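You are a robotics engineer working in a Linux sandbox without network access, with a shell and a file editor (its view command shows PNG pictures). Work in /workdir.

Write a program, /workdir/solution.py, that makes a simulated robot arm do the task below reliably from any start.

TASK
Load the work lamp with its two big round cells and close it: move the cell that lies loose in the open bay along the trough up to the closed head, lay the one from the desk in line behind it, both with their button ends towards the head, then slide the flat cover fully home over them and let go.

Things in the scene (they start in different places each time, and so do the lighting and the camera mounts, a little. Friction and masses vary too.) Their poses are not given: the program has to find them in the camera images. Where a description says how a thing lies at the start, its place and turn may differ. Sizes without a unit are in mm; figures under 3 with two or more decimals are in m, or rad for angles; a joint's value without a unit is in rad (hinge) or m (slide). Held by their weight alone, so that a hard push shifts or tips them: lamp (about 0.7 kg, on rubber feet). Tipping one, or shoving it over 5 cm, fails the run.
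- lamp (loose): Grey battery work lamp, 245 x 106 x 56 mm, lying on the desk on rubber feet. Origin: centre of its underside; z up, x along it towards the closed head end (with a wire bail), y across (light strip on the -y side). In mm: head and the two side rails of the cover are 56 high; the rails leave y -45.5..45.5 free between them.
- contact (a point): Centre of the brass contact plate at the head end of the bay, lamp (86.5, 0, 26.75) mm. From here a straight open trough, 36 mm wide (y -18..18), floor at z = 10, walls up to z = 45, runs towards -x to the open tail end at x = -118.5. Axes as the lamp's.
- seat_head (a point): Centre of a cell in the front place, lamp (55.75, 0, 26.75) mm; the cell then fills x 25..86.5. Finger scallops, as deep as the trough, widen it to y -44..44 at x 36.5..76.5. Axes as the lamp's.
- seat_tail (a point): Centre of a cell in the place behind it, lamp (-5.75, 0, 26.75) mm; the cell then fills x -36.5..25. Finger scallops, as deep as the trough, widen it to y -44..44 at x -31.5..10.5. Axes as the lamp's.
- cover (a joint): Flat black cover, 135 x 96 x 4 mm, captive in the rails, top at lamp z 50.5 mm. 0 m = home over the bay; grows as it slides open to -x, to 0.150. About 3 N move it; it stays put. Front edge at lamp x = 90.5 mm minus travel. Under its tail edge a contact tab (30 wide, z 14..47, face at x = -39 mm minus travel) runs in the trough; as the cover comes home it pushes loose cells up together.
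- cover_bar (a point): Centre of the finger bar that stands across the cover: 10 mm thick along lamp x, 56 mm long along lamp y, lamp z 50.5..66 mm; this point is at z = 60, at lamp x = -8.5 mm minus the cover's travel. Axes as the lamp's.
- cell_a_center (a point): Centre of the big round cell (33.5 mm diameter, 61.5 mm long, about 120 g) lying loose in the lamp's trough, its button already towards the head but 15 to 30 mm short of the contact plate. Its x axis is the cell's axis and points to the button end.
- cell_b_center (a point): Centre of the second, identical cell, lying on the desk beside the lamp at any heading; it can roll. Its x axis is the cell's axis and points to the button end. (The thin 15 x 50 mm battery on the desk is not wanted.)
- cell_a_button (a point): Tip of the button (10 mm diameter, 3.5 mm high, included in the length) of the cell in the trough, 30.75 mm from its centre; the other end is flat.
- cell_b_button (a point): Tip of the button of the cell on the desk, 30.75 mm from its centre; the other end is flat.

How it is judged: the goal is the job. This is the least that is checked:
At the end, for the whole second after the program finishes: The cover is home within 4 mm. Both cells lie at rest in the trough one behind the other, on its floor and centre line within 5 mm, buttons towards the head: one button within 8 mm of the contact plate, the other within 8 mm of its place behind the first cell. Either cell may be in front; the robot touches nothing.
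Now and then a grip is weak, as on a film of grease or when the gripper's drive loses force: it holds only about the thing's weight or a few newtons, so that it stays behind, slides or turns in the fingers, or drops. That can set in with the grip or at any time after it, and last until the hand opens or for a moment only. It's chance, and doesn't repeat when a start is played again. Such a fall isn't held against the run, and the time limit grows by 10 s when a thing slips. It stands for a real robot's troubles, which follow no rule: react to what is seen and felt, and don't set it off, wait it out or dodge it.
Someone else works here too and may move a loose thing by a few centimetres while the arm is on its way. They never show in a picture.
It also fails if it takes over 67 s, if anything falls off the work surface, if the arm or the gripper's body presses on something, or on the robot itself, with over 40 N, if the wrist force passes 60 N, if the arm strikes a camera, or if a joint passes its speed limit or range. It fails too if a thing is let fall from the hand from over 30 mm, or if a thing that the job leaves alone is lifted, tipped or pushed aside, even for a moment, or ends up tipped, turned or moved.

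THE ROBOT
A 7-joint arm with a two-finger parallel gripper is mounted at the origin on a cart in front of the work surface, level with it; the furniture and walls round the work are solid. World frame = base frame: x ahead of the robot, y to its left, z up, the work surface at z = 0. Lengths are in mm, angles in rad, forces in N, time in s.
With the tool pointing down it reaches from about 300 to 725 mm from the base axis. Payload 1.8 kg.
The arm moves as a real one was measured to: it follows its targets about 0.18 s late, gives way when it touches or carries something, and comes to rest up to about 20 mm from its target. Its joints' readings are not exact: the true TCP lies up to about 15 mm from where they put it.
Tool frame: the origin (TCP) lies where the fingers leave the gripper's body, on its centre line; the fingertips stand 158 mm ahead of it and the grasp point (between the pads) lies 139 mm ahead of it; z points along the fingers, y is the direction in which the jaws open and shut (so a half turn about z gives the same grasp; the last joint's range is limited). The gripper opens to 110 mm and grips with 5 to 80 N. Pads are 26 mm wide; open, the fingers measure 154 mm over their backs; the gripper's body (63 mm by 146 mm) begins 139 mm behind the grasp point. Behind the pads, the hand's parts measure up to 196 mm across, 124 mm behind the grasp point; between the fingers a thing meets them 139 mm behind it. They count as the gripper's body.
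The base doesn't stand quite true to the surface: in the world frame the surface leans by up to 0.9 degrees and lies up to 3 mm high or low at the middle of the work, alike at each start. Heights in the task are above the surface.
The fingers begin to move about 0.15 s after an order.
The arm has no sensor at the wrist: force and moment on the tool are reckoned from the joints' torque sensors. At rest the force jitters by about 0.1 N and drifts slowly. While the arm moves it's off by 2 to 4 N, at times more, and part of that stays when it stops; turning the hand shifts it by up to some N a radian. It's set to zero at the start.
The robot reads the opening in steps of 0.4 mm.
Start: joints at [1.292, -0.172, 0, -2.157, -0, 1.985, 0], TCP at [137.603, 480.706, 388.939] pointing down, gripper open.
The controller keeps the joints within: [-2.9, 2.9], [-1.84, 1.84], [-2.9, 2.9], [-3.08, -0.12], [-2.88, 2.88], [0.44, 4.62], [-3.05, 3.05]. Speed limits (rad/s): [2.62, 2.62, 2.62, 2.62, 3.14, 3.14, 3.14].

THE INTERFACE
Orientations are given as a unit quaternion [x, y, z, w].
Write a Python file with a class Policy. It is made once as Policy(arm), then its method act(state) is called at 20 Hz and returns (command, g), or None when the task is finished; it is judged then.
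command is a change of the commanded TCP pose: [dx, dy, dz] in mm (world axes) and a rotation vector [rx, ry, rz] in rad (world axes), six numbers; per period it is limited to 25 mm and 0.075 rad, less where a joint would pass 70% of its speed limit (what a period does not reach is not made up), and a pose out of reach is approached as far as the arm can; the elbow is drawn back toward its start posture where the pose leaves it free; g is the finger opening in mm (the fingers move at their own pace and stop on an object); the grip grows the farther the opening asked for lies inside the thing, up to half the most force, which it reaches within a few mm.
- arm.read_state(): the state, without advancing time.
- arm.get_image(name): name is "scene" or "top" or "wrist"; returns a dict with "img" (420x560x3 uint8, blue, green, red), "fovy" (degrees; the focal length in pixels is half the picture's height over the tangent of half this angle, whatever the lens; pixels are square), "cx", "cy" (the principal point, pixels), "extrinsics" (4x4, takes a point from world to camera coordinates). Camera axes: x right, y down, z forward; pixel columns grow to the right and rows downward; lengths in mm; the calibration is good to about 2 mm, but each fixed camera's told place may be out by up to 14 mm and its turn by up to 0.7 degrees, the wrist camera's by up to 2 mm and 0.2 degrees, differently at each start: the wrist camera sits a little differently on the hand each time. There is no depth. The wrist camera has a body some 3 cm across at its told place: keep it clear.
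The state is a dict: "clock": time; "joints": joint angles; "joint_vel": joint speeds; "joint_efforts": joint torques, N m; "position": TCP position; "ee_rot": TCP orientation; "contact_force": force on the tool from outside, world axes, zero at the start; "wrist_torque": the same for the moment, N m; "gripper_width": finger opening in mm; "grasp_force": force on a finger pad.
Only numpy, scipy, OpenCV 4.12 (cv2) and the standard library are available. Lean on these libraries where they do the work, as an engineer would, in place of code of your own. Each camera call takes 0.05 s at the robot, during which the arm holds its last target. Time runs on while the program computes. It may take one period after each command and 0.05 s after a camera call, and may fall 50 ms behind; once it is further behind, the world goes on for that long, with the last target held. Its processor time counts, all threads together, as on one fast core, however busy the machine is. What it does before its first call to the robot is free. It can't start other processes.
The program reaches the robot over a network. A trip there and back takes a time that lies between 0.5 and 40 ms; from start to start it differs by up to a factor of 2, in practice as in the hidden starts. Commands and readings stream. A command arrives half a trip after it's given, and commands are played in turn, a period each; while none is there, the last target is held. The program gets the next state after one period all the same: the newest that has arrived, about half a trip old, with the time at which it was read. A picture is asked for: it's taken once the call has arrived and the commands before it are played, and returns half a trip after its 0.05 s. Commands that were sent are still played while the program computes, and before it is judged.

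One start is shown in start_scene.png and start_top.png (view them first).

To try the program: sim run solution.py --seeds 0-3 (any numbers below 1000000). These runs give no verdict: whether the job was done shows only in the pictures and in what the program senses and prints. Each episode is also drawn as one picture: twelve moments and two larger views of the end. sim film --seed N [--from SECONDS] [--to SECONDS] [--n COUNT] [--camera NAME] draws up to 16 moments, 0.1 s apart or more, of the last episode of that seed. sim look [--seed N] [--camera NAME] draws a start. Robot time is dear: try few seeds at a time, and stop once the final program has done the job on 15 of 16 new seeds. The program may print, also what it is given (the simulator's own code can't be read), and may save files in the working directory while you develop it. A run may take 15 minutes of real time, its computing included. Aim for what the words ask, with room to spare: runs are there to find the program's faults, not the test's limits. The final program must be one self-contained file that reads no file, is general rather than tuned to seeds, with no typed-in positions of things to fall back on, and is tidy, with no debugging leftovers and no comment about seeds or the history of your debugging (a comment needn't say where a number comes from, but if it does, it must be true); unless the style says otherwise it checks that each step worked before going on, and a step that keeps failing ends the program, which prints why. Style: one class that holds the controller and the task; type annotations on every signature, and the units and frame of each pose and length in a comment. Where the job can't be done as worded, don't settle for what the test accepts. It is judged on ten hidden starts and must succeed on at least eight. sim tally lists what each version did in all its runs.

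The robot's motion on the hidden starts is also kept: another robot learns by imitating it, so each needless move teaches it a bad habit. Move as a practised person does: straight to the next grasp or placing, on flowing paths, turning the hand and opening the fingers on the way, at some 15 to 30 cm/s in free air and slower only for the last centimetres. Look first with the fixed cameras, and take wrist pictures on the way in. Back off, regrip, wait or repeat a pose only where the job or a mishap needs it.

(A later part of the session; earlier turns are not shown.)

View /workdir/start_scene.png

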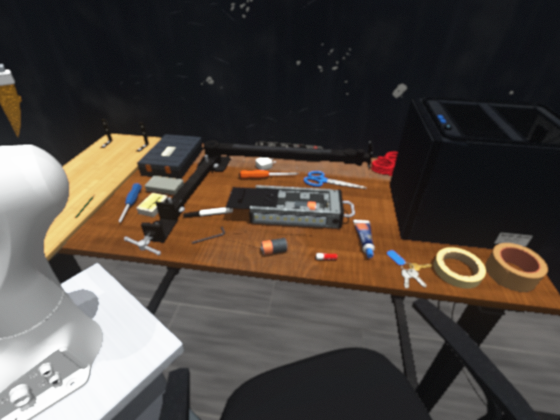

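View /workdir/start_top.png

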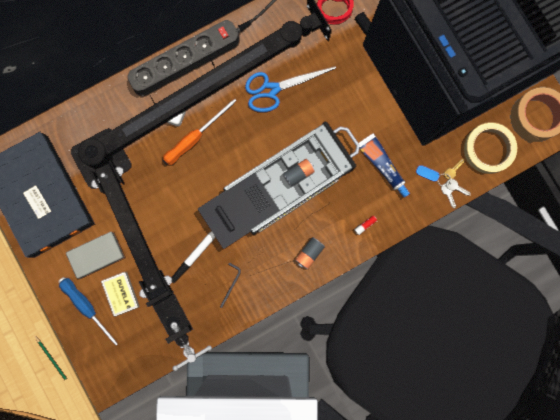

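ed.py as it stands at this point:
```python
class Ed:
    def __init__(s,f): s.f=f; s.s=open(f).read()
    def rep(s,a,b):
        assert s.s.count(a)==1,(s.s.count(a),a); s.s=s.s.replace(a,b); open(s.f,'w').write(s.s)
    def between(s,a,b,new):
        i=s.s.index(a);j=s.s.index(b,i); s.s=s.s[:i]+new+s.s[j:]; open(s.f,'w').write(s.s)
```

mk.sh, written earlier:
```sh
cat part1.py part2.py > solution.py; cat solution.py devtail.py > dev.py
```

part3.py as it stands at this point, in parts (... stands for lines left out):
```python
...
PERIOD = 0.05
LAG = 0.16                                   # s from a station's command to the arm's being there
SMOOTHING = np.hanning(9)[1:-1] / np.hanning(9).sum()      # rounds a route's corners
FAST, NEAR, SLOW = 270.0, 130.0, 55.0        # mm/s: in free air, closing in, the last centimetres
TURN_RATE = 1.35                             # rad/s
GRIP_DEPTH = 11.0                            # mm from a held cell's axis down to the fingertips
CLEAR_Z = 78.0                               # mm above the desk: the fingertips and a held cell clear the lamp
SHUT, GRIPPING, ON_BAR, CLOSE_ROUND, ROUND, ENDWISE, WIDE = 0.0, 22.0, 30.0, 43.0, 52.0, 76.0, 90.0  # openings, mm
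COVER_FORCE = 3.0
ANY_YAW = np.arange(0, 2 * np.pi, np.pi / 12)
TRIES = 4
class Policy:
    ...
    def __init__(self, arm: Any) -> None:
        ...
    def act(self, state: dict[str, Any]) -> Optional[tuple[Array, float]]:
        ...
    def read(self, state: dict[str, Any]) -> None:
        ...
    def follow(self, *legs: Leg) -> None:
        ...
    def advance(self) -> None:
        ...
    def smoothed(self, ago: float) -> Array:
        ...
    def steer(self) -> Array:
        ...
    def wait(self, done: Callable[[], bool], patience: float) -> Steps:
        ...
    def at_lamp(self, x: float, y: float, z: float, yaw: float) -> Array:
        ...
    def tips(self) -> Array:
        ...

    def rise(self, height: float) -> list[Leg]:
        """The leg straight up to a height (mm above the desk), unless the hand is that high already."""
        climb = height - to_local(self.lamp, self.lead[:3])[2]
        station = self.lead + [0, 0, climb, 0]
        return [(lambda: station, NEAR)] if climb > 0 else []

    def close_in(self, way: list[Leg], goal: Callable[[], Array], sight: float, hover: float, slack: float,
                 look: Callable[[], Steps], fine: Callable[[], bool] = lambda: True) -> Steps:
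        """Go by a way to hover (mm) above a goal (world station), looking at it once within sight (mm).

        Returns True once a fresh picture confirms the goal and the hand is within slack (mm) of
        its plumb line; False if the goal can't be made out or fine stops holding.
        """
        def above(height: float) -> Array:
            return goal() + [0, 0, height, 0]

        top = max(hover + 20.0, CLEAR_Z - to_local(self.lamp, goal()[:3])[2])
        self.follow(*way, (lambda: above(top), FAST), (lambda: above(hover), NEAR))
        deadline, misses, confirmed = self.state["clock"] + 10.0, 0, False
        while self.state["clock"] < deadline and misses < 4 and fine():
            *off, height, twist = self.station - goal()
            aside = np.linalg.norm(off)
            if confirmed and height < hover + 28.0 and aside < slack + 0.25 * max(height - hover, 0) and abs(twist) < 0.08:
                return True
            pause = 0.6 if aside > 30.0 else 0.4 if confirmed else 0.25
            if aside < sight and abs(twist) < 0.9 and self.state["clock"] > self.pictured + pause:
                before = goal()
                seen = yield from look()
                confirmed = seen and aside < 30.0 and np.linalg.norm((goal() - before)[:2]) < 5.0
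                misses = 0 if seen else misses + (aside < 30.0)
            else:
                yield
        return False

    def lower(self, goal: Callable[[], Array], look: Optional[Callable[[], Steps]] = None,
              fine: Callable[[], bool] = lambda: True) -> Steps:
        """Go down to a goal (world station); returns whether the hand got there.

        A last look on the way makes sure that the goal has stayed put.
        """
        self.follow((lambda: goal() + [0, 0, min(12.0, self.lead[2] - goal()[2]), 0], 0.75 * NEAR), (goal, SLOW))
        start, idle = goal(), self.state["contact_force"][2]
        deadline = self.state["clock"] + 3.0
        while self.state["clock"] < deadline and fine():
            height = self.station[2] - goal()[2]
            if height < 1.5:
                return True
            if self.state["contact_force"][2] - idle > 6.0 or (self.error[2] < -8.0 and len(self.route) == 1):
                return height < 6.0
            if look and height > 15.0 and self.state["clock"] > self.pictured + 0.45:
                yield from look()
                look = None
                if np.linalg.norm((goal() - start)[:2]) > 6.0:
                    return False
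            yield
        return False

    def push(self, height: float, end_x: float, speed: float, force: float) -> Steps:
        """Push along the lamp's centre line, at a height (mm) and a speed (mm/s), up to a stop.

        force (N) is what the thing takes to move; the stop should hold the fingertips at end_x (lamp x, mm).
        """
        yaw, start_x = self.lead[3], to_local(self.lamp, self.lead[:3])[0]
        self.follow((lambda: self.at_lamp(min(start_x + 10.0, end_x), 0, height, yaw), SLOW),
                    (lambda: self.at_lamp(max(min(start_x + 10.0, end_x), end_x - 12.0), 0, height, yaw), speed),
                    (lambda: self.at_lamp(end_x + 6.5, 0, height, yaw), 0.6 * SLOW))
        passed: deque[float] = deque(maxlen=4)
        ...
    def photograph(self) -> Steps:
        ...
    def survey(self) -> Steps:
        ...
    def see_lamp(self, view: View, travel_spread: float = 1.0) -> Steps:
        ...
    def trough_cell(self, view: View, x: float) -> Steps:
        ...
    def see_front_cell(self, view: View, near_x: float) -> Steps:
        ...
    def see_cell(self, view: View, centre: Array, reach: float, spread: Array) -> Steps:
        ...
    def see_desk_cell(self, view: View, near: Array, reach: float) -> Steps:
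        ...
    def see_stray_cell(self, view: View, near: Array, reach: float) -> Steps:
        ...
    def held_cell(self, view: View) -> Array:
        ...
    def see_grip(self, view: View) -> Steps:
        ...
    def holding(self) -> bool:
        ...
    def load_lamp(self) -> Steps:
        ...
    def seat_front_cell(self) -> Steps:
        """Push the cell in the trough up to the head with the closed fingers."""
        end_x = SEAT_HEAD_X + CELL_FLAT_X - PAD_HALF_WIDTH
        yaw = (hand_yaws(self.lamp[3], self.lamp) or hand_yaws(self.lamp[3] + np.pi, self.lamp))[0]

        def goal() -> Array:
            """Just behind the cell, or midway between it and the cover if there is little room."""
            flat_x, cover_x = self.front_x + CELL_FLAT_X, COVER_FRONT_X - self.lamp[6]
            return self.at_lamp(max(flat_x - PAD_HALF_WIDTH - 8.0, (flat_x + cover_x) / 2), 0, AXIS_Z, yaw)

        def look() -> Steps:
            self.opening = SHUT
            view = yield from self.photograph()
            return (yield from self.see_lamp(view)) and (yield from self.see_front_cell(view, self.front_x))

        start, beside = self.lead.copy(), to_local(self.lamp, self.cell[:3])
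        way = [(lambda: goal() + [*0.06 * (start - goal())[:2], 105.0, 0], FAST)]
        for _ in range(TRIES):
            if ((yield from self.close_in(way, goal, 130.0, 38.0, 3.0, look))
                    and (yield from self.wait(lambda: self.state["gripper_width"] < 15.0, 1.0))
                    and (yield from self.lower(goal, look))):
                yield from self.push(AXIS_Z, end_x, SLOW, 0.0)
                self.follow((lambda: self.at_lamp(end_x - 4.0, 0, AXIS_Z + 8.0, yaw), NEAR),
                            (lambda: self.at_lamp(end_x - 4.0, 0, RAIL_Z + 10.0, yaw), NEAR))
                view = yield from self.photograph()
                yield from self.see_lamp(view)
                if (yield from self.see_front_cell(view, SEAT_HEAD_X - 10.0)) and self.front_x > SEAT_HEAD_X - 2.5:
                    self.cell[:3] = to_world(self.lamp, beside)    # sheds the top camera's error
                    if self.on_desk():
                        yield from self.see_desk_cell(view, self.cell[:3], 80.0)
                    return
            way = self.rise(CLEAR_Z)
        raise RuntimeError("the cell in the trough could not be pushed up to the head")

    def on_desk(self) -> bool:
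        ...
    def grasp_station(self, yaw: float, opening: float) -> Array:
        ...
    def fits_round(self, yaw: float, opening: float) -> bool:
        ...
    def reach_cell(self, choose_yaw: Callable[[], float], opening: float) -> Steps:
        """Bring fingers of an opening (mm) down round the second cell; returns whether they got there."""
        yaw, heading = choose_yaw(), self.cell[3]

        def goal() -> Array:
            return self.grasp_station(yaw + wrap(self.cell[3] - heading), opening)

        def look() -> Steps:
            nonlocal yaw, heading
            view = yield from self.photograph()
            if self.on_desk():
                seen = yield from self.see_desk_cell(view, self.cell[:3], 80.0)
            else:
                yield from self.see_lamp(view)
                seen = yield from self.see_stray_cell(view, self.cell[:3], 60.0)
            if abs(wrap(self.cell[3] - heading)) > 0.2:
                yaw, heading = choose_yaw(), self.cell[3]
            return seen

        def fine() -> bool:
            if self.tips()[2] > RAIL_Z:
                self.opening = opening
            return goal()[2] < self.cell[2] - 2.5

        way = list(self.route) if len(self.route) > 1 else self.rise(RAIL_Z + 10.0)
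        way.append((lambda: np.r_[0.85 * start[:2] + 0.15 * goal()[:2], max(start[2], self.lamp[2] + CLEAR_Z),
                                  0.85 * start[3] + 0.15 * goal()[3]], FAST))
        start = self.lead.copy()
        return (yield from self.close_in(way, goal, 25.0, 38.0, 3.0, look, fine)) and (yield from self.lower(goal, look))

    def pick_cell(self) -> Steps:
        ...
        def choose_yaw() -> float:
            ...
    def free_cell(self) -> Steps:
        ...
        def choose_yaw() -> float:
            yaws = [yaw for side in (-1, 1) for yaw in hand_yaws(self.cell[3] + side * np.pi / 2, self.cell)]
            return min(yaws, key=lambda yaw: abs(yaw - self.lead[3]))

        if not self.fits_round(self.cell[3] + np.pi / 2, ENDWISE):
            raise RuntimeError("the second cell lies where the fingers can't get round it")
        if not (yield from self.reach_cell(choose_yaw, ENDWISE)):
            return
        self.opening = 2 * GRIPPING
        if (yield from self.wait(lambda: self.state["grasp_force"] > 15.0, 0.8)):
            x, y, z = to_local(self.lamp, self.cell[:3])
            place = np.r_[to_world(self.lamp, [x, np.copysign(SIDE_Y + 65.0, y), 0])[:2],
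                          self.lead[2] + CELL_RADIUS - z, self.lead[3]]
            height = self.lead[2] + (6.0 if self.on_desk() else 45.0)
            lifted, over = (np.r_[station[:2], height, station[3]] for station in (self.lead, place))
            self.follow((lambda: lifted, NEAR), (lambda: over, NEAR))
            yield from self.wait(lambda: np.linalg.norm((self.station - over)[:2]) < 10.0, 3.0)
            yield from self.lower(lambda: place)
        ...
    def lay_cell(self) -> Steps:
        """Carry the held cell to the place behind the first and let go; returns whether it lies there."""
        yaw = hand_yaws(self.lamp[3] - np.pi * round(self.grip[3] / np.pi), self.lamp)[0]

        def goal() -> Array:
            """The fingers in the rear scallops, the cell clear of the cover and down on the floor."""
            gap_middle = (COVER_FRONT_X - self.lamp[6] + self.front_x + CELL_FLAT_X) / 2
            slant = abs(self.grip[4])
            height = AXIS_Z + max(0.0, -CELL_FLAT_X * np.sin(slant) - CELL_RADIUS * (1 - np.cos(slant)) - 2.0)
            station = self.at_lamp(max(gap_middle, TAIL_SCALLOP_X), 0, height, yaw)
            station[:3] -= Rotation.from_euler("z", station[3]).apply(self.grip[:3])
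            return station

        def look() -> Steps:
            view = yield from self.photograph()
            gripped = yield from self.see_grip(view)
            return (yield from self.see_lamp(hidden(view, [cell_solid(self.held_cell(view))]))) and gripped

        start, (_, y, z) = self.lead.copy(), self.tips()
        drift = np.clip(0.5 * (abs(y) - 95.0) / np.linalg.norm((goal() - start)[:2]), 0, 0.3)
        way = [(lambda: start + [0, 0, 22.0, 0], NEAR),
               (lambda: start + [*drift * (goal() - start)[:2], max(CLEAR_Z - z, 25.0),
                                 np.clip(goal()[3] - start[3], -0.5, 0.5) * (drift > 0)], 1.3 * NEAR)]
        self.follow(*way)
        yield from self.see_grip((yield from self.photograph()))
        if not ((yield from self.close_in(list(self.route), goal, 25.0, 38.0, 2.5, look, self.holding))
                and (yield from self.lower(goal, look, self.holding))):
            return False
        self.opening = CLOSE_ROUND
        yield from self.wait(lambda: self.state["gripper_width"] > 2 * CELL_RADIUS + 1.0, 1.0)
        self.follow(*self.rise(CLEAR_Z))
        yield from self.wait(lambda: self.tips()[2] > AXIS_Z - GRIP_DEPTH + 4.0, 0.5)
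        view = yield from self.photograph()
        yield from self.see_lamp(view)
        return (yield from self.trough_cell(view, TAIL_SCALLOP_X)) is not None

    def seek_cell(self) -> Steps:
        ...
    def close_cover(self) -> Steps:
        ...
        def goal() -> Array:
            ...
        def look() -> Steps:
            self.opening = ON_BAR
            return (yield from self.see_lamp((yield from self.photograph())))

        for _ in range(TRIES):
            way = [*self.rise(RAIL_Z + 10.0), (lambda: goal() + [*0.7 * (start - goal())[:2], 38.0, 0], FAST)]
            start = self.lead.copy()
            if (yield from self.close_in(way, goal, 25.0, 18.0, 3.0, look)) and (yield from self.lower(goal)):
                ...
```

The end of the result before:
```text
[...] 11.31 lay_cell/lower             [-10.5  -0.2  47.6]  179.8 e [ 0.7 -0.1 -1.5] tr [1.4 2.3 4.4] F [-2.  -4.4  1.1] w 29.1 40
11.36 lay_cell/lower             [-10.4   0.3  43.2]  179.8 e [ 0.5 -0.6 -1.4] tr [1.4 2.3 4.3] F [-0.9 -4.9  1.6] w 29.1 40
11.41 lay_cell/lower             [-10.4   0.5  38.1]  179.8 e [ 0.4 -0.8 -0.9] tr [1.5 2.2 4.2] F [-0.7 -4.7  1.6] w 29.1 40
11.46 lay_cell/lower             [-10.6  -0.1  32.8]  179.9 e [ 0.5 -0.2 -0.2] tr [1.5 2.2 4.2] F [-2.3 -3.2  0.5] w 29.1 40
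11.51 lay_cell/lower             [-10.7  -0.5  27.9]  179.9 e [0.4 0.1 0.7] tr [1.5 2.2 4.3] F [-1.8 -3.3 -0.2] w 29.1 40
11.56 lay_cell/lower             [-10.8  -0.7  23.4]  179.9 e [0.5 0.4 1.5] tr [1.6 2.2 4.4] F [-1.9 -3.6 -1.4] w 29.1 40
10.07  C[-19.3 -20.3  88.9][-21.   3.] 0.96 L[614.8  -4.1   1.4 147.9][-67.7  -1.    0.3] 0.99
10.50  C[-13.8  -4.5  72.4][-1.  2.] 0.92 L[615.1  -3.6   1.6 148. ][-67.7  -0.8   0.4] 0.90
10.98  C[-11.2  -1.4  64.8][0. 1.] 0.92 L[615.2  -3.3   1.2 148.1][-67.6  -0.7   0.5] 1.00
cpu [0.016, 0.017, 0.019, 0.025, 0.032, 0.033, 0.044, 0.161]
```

```bash
cd /workdir; python3 - <<'E'
from ed import Ed
e=Ed('part3.py')
e.between("    def close_in(","    def push(",'''    def close_in(self, way: list[Leg], goal: Callable[[], Array], sight: float, hover: float,
                 look: Callable[[], Steps], fine: Callable[[], bool] = lambda: True) -> Steps:
        """Go by a way to hover (mm) above a goal (world station), looking at it once within sight (mm).

        Returns True as soon as a picture from near by has confirmed the goal and the hand is over
        it; False if the goal can't be made out or fine stops holding.
        """
        def above(height: float) -> Array:
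            return goal() + [0, 0, height, 0]

        top = max(hover + 20.0, CLEAR_Z - to_local(self.lamp, goal()[:3])[2])
        self.follow(*way, (lambda: above(top), FAST), (lambda: above(hover), NEAR))
        deadline, misses, confirmed = self.state["clock"] + 10.0, 0, False
        while self.state["clock"] < deadline and misses < TRIES and fine():
            *off, height, twist = self.station - goal()
            aside, spare = np.linalg.norm(off), max(height - hover, 0.0)
            if confirmed and spare < 50.0 and aside < 4.5 + 0.3 * spare and abs(twist) < 0.08 + 0.004 * spare:
                return True
            near = aside < min(sight, 60.0) and abs(twist) < 0.6
            if aside < sight and abs(twist) < 0.6 and self.state["clock"] > self.pictured + (0.35 if near and not confirmed else 0.7):
                before = goal()
                seen = yield from look()
                confirmed = seen and near and np.linalg.norm((goal() - before)[:2]) < 6.0
                misses = 0 if seen else misses + near
            else:
                yield
        return False

    def lower(self, goal: Callable[[], Array], leeway: float, look: Optional[Callable[[], Steps]] = None,
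              fine: Callable[[], bool] = lambda: True) -> Steps:
        """Go down to a goal (world station); returns whether the hand got there, or came to rest on
        something within leeway (mm) of it. A last look on the way makes sure that the goal has stayed put.
        """
        self.follow((lambda: goal() + [0, 0, min(12.0, self.lead[2] - goal()[2]), 0], 0.75 * NEAR), (goal, SLOW))
        start, idle = goal(), self.state["contact_force"][2]
        passed: deque[float] = deque(maxlen=4)
        deadline = self.state["clock"] + 3.0
        while self.state["clock"] < deadline and fine():
            height = self.station[2] - goal()[2]
            passed.append(height)
            if height < 1.5:
                return True
            resting = len(self.route) == 1 and self.error[2] < -1.0 and len(passed) == 4 and np.ptp(passed) < 0.5
            if resting and height < leeway:
                return True
            if self.state["contact_force"][2] - idle > 7.0 or (resting and self.error[2] < -8.0):
                return height < leeway
            if look and height > 15.0 and self.state["clock"] > self.pictured + 0.45:
                yield from look()
                look = None
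                if np.linalg.norm((goal() - start)[:2]) > 6.0:
                    return False
            yield
        return False

''')
e.rep("close_in(way, goal, 130.0, 38.0, 3.0, look))","close_in(way, goal, 130.0, 38.0, look))")
e.rep("(yield from self.lower(goal, look))):\n                yield from self.push(AXIS_Z","(yield from self.lower(goal, 6.0, look))):\n                yield from self.push(AXIS_Z")
e.rep("close_in(way, goal, 25.0, 38.0, 3.0, look, fine)) and (yield from self.lower(goal, look))","close_in(way, goal, 30.0, 38.0, look, fine)) and (yield from self.lower(goal, 6.0, look))")
e.rep("self.lower(lambda: place)","self.lower(lambda: place, 12.0)")
e.rep("goal, 25.0, 38.0, 2.5, look","goal, 35.0, 38.0, look")
e.rep("self.lower(goal, look, self.holding)","self.lower(goal, 12.0, look, self.holding)")
e.rep("goal, 25.0, 18.0, 3.0, look)) and (yield from self.lower(goal))","goal, 60.0, 18.0, look)) and (yield from self.lower(goal, 3.0))")
e.rep("way = [(lambda: goal() + [*0.06 * (start - goal())[:2], 105.0, 0], FAST)]","way = [(lambda: goal() + [*0.03 * (start - goal())[:2], 105.0, 0], FAST),\n               (lambda: goal() + [0, 0, 58.0, 0], 1.3 * NEAR)]")
E
sh mk.sh
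cat > faulttail.py <<'E'

_Dev = Policy
class Policy(_Dev):
    """Development only: lets the cell go once on the way, at a place chosen from the start."""
    def act(self, state):
        r=super().act(state)
        if r is None: return None
        if not hasattr(self,'fault'): self.fault=None; self.t0=None; self.kicked=set()
        if self.fault is None and self.front_x: self.fault=FAULTS[int(abs(self.lamp[1]))%len(FAULTS)]; print('fault',self.fault)
        ph=self.log[-1]['ph']; x,y,z=self.tips()
        if self.fault and self.t0 is None and ph[:1]==['lay_cell'] and eval(self.fault): self.t0=state['clock']; print('drop at',self.t0,self.tips().round())
        if self.t0 is not None and state['clock']<self.t0+0.25: return r[0],39.0
        return r
E
mkf(){ (cat dev.py faulttail.py; echo "FAULTS=$1") > fault.py; }
mkf "['y>-118 and z>30']"; sim run fault.py --seeds 10-11;  mkf "['y>-60']"; sim run fault.py --seeds 12-13
```

```text
seed 10: ran (23.05 s, 0.12 s of it while the program computed)
  peaks (forces smoothed over 0.04 s; joint_speed as a share of its limit): {'wrist_N': 5.77, 'joint_speed': 0.47}
  printed:
    fault y>-118 and z>30
    drop at 9.0833 [  49. -115.   72.]
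    Stopped: the second cell could not be laid in the trough.
    LOG 425226 survey@0.1 seat_front_cell@0.5 pick_cell@6.1 lay_cell@8.4 seek_cell@9.7 pick_cell@11.2 lay_cell@12.9 front 55.7 travel 142.2
seed 11: ran (14.94 s, 0.12 s of it while the program computed)
  peaks (forces smoothed over 0.04 s; joint_speed as a share of its limit): {'wrist_N': 2.87, 'joint_speed': 0.52}
  printed:
    fault y>-118 and z>30
    drop at 9.3333 [  16. -118.   75.]
    Stopped: the second cell lies where the fingers can't get round it.
    LOG 413602 survey@0.1 seat_front_cell@0.4 pick_cell@6.1 lay_cell@8.6 seek_cell@10.0 front 55.6 travel 137.9
seed 10 drawn, picture: /workdir/pics/film_27_10.png
seed 11 drawn, picture: /workdir/pics/film_27_11.png
2 run
seed 12: ran (16.87 s, 0.11 s of it while the program computed)
  peaks (forces smoothed over 0.04 s; joint_speed as a share of its limit): {'wrist_N': 7.86, 'joint_speed': 0.36}
  printed:
    fault y>-60
    drop at 9.075 [ 13. -55.  79.]
    LOG 453424 survey@0.1 seat_front_cell@0.4 pick_cell@5.6 lay_cell@8.0 seek_cell@9.6 close_cover@10.9 front 55.6 travel -0.3
      |y| in lamp 3.2  min z 5.4  cover z 52.9..56.7 stall -22.2  grip [-0.65  0.33  9.69 -0.  ] F 0  flip-end 0 pics 13 cpu 0.029 q7 1.18
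seed 13: ran (12.52 s, 0.12 s of it while the program computed)
  peaks (forces smoothed over 0.04 s; joint_speed as a share of its limit): {'wrist_N': 2.62, 'joint_speed': 0.5}
  printed:
    fault y>-60
    drop at 9.1917 [ 17. -58.  76.]
    Stopped: the second cell lies where the fingers can't get round it.
    LOG 447498 survey@0.1 seat_front_cell@0.3 pick_cell@5.3 lay_cell@7.6 seek_cell@9.7 front 55.2 travel 137.0
seed 12 drawn, picture: /workdir/pics/film_29_12.png
seed 13 drawn, picture: /workdir/pics/film_29_13.png
2 run
```

```bash
cd /workdir; python3 show.py 425226 tf 9 23 | cut -c1-210 | awk 'NR%2==1 || /[LC]\[/'; cp m.png z.png; python3 show.py 413602 f 9.5 23;cp m.png a.png; python3 show.py 447498 f 9.5 23; python3 -c "
import cv2,numpy as np
cv2.imwrite('m.png',np.vstack([cv2.imread('z.png')[:840],cv2.imread('a.png'),cv2.imread('m.png')]))"
```

View /workdir/m.png

```text
 9.03 lay_cell/close_in          [  51.  -120.5   66. ]    5.9 e [ 0.3 -1.4  0.3] tr [-1.7  0.3  3.7] F [ 2.4  2.5 -0.2] w 30.6 40
 9.33 lay_cell/close_in          [ 23.2 -65.1  81. ]    0.2 e [-0.7  0.8 -2.6] tr [-1.8  0.3  3.5] F [ 2.6  3.7 -1.9] w 36.7 0
 9.72 seek_cell/wait             [-9.3  1.2 67.7]    0.2 e [-0.5 -2.5 -5.8] tr [-1.7 -0.1  2.5] F [0.5 4.3 3.1] w 22.3 0
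10.02 seek_cell/wait             [-9.9 -0.2 58.8]    0.2 e [-0.1 -0.9  0.8] tr [-1.8 -0.5  1.2] F [-0.2  1.3 -0.6] w 74.1 0
10.32 seek_cell/wait             [-9.8 -0.3 88.3]    0.2 e [-0.  -0.8  5.2] tr [-1.9 -0.9  3.5] F [0.2 3.8 0.4] w 90.0 0
10.70 seek_cell/see_stray_cell   [ -9.4  -0.5 101. ]    0.1 e [-0.3 -1.1 -2.4] tr [-2.  -1.5  2.7] F [ 0.2  3.2 -1.5] w 90.0 0
11.08 seek_cell/see_desk_cell    [-10.   -1.5  98.6]    0.1 e [ 0.2 -0.2  0. ] tr [-2.  -1.7  2.2] F [0.4 2.  0.1] w 90.0 0
11.38 pick_cell/reach_cell       [-9.9 -1.5 98.6]    0.1 e [ 0.2 -0.1  0.1] tr [-1.9 -1.8  2.3] F [ 0.1  2.3 -0.1] w 90.0 0
11.77 pick_cell/reach_cell       [22.6 -4.6 94.6]   -1.6 e [-1.2  1.9 -0.8] tr [-2.  -1.4  2.3] F [1.4 3.6 0.1] w 52.2 0
12.15 pick_cell/reach_cell       [25.  -2.5 79.1]   -1.5 e [-1.1 -0.3  1.3] tr [-2.3 -0.3  2.1] F [0.4 3.4 0.7] w 52.2 0
12.45 pick_cell/reach_cell       [24.2 -3.6 57.6]   -1.5 e [-0.3  0.7  1. ] tr [-2.7 -0.3  2.5] F [2.3 4.2 0.7] w 52.2 0
12.75 pick_cell/wait             [23.7 -4.4 54.4]   -1.5 e [0.6 1.2 0.5] tr [-2.5  0.2  2.9] F [0.7 3.4 1.2] w 37.8 0
13.13 lay_cell/close_in          [24.8 -2.7 57.9]   -1.6 e [-0.4 -0.5  2.7] tr [-2.3  0.5  3.2] F [-0.3  3.6 -1.1] w 29.1 40
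13.43 lay_cell/close_in          [23.5 -1.5 77.2]    8.9 e [-0.9 -1.6  3.1] tr [-2.5  0.3  3.8] F [ 0.2  3.7 -2.1] w 29.1 40
13.73 lay_cell/close_in          [17.4 -0.1 81.2]   32.3 e [ 0.9 -2.6  0.1] tr [-2.4 -0.   3.9] F [-0.2  3.2 -0.6] w 29.1 40
14.03 lay_cell/close_in          [10.1  2.4 82. ]   55.3 e [ 3.8 -4.7  0.3] tr [-2.2 -0.3  4. ] F [-1.3  6.1 -1.3] w 29.1 40
14.33 lay_cell/close_in          [ 5.2  6.5 85.3]   78.7 e [ 4.3 -8.4 -2.1] tr [-1.5 -1.3  3.8] F [-3.7  3.3 -0.3] w 29.1 40
14.63 lay_cell/close_in          [ 0.4  4.1 88.1]  101.6 e [ 4.6 -5.6 -3.9] tr [-1.1 -2.1  3.5] F [-4.6  1.1  1.9] w 29.1 40
14.93 lay_cell/close_in          [-2.   2.9 88.6]  125.0 e [ 2.7 -4.  -3.5] tr [-0.6 -2.7  3. ] F [-2.3 -1.   3.1] w 29.1 40
15.32 lay_cell/close_in          [-5.4 -0.4 86.6]  154.6 e [ 0.4 -0.1 -0.3] tr [-0.4 -3.   2.7] F [ 0.4 -1.2  1.5] w 29.1 40
15.70 lay_cell/close_in          [-14.7  -1.2  81.5]  177.5 e [ 3.6  3.2 -2.2] tr [-0.  -2.7  2.5] F [-0.3 -1.5  3.7] w 29.1 40
16.08 lay_cell/close_in          [-12.   -3.   72.1] -179.8 e [ 2.1  2.2 -4.1] tr [ 1.7 -1.2 -0.1] F [ 0.2 -2.3  4.7] w 29.1 40
16.47 lay_cell/close_in          [-9.9 -2.8 66.3] -180.0 e [0.  2.5 0.9] tr [ 1.9 -0.  -0.4] F [ 0.7 -1.8  2.5] w 29.1 40
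16.85 lay_cell/close_in          [-9.  -1.4 68. ] -180.0 e [-1.1  1.2  1.8] tr [1.7 0.9 0.1] F [ 1.6 -2.6  1.7] w 29.1 40
17.23 lay_cell/close_in          [-11.5  -0.3  71.9] -179.9 e [ 1.2  0.2 -0.1] tr [1.5 0.6 1.5] F [ 1.  -1.7  0.6] w 29.1 40
17.62 lay_cell/close_in          [-9.1 -0.3 68.6]  179.9 e [-1.   0.1 -1.2] tr [1.3 0.6 0.4] F [ 0.7 -1.6  1.1] w 29.1 40
18.00 lay_cell/close_in          [-9.1 -0.4 68.3]  180.0 e [-0.9  0.3 -0.9] tr [ 0.9  0.7 -0. ] F [ 1.4 -1.5  1.1] w 29.1 40
18.47 lay_cell/close_in          [-9.3 -0.4 68.2]  179.9 e [-1.   0.3 -0.7] tr [ 0.5  0.9 -0.4] F [ 1.2 -1.6  1.2] w 29.1 40
18.85 lay_cell/close_in          [-11.2   0.3  74.1]  179.9 e [ 0.9 -0.5  5.7] tr [0.2 0.7 1. ] F [ 1.3 -2.6  0.4] w 29.1 40
19.23 lay_cell/close_in          [-10.5   0.7  69.4]  179.9 e [ 0.3 -0.9 -2. ] tr [0.8 0.6 0.5] F [ 0.1 -2.2  2.1] w 29.1 40
19.62 lay_cell/close_in          [-10.4   0.2  68.2]  180.0 e [ 0.3 -0.3 -0.9] tr [ 0.9  0.4 -0. ] F [ 0.2 -2.1  2.9] w 29.1 40
20.08 lay_cell/photograph        [-9.9 -0.1 68.1]  179.9 e [-0.3  0.  -0.8] tr [ 1.   0.3 -0.4] F [ 0.1 -2.5  2.9] w 29.1 40
20.47 lay_cell/close_in          [-8.5  0.1 76.5]  180.0 e [-1.5 -0.3  6.2] tr [0.7 0.1 0. ] F [ 0.8 -2.2  1. ] w 29.1 40
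20.85 lay_cell/close_in          [-10.6  -0.   70.4] -179.9 e [ 0.3 -0.1 -3.1] tr [0.7 0.5 0.8] F [ 1.2 -2.2  1.8] w 29.1 40
21.23 lay_cell/close_in          [-10.2  -0.2  68. ] -179.9 e [ 0.   0.  -0.7] tr [0.8 0.4 0.2] F [ 1.9 -2.1  3. ] w 29.1 40
21.62 lay_cell/close_in          [-9.6 -0.4 67.9] -179.9 e [-0.5  0.3 -0.6] tr [ 0.6  0.6 -0.1] F [ 1.7 -1.9  2. ] w 29.1 40
 9.48  c0.17 c0.29 c0.08 c0.42 c0.00 L[ 562.5 -129.9    1.1  143.3][-73.7  -0.3  -0. ] 1.00
10.37  L[ 563.  -130.7    0.6  144.1][-73.7  -0.9  -0.2] 0.98 C[55.6 -1.1 27.3][0. 0.] 0.88 c0.43 c0.41 c0.00 c0.30 c0.25 c0.21 c0.29 c0.17 c0.00 c0.00 C[22.4 -3.1 60.6][178.  38.] 0.83
10.80  L[ 563.  -130.9    0.5  144.2][-73.7  -1.   -0.2] 0.99 C[55.7 -1.1 26.8][0. 0.] 0.86 c0.47 c0.43 c0.00 c0.18 c0.27 c0.21 c0.04 c0.32 c0.21 c0.00 C[22.  -2.9 59. ][179.  37.] 0.84
11.53  L[ 563.  -131.     0.7  144. ][-73.8  -0.8  -0.1] 0.98 C[23.7 -3.1 65.3][179.  39.] 0.84
12.02  L[ 562.5 -130.9    0.2  144. ][-73.8  -0.8  -0.1] 0.94 C[24.5 -3.3 66. ][178.  39.] 0.74
12.80  c0.46 c0.21 c0.29 c0.00 c0.12
15.23  C[-7.4  1.4 98.4][-30.  33.] 0.54 c0.21 c0.50 c0.00 c0.29 L[ 559.9 -134.6    0.   142.9][-73.6  -1.5  -0.8] 0.94
15.62  c0.33 c0.25 c0.29 c0.00 c0.12 L[ 560.9 -133.8   -1.1  142. ][-73.6  -1.1  -0.3] 0.97
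16.00  c0.25 c0.00 c0.38 c0.00 c0.21 L[ 560.9 -133.3   -0.9  142.1][-73.6  -0.8  -0.3] 1.00
16.38  c0.21 c0.00 c0.33 c0.00 c0.42 L[ 560.9 -133.3   -1.   142.3][-73.6  -0.7  -0.3] 0.97
16.95  c0.29 c0.33 c0.33 c0.00 c0.25 L[ 561.  -133.4   -1.1  142.3][-73.6  -0.7  -0.3] 0.98
17.33  c0.25 c0.00 c0.25 c0.00 c0.29 L[ 561.1 -133.3   -1.2  142.2][-73.5  -0.7  -0.2] 0.98
17.72  c0.21 c0.00 c0.29 c0.00 c0.42 L[ 561.  -133.1   -1.2  142.3][-73.5  -0.6  -0.2] 0.97
18.10  c0.21 c0.00 c0.29 c0.00 c0.42 L[ 561.  -133.1   -1.2  142.3][-73.6  -0.6  -0.2] 0.99
18.28  c0.21 c0.00 c0.29 c0.00 c0.42
18.67  c0.29 c0.46 c0.42 c0.00 c0.21 L[ 561.  -133.3   -1.1  142.3][-73.6  -0.6  -0.2] 0.98
19.05  c0.25 c0.00 c0.25 c0.00 c0.33 L[ 561.1 -133.1   -1.2  142.2][-73.5  -0.6  -0.2] 0.98
19.43  c0.21 c0.00 c0.25 c0.00 c0.42 L[ 561.  -133.1   -1.1  142.2][-73.5  -0.6  -0.2] 0.98
19.82  c0.21 c0.00 c0.25 c0.00 c0.42 L[ 561.  -133.1   -1.1  142.2][-73.5  -0.7  -0.2] 0.98
20.38  c0.29 c0.42 c0.29 c0.00 c0.21 L[ 561.  -133.2   -1.1  142.3][-73.5  -0.6  -0.2] 0.97
20.77  c0.21 c0.00 c0.25 c0.00 c0.29 L[ 561.1 -133.2   -1.1  142.2][-73.5  -0.6  -0.2] 0.98
21.15  c0.21 c0.00 c0.25 c0.00 c0.42 L[ 561.  -133.    -1.   142.2][-73.5  -0.7  -0.2] 0.99
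21.53  c0.21 c0.00 c0.25 c0.00 c0.38 L[ 561.  -133.1   -1.1  142.2][-73.6  -0.6  -0.2] 0.98
cpu [0.027, 0.027, 0.03, 0.03, 0.038, 0.042, 0.043, 0.145]
 9.68  c0.14 c0.06 c0.13 c0.29 c0.00 L[ 601.1 -123.     6.6  138.2][-77.3  -0.   -0.3] 0.68 L[ 601.1 -123.     6.6  138.2][-77.3  -0.   -0.3] 0.68
10.97  L[ 600.3 -126.     1.2  138.9][-77.   -0.9  -0.6] 0.98 C[55.6  0.3 27.6][-0. -0.] 0.71 c0.00 C[55.8  0.3 27.8][-0. -1.] 0.73 c0.31 c0.00 c0.00 c0.38 c0.21 c0.00 c0.00 c0.19 c0.25 c0.00 c0.34 c0.30 c0.34 c0.22 c0.00 c0.25
12.52  L[ 599.9 -128.7    2.5  138. ][-77.1  -1.6  -0.7] 1.00 C[55.5  0.3 27.2][ 1. -0.] 0.71 c0.00 C[55.8  0.3 27.2][ 1. -2.] 0.71 c0.00 c0.00 c0.00 c0.00 c0.27 c0.00 c0.37 c0.31 c0.00 c0.27 C[-12.7  10.2  35.6][79.  1.] 0.76 c0.32 c0.27 c0.22 c0.22
13.11  L[ 600.  -128.8    2.4  137.9][-77.2  -1.6  -0.8] 1.00 C[55.6  0.4 27.3][ 0. -0.] 0.67 c0.00 C[55.8  0.3 27.2][ 1. -2.] 0.67 C[-18.8  32.2  27.6][-3.  0.] 0.53 c0.00 c0.00 c0.00 c0.37 c0.33 c0.32 c0.24 c0.35 c0.31 c0.27 C[-12.5  10.4  35.9][79. -0.] 0.80
cpu [0.03, 0.03, 0.031, 0.032, 0.038, 0.038, 0.049, 0.146]
10.37  L[563.1 -79.5   2.3 137.2][-70.8  -1.4  -0.3] 0.99 C[55.1  0.4 28.4][-1. -1.] 0.92 c0.00 c0.00 c0.07 c0.29 c0.19 c0.17 c0.12 c0.14 c0.00 C[-6.4  9.6 25.8][90.  1.] 0.98
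10.78  L[563.2 -79.4   2.6 137. ][-70.8  -1.4  -0.2] 0.99 C[55.2  0.3 28.2][-1. -1.] 0.90 c0.00 c0.00 c0.12 c0.17 c0.22 c0.08 c0.24 c0.21 c0.05 C[-6.4  9.2 25.9][89.  2.] 0.98
cpu [0.022, 0.024, 0.024, 0.028, 0.037, 0.037, 0.04, 0.14]
```

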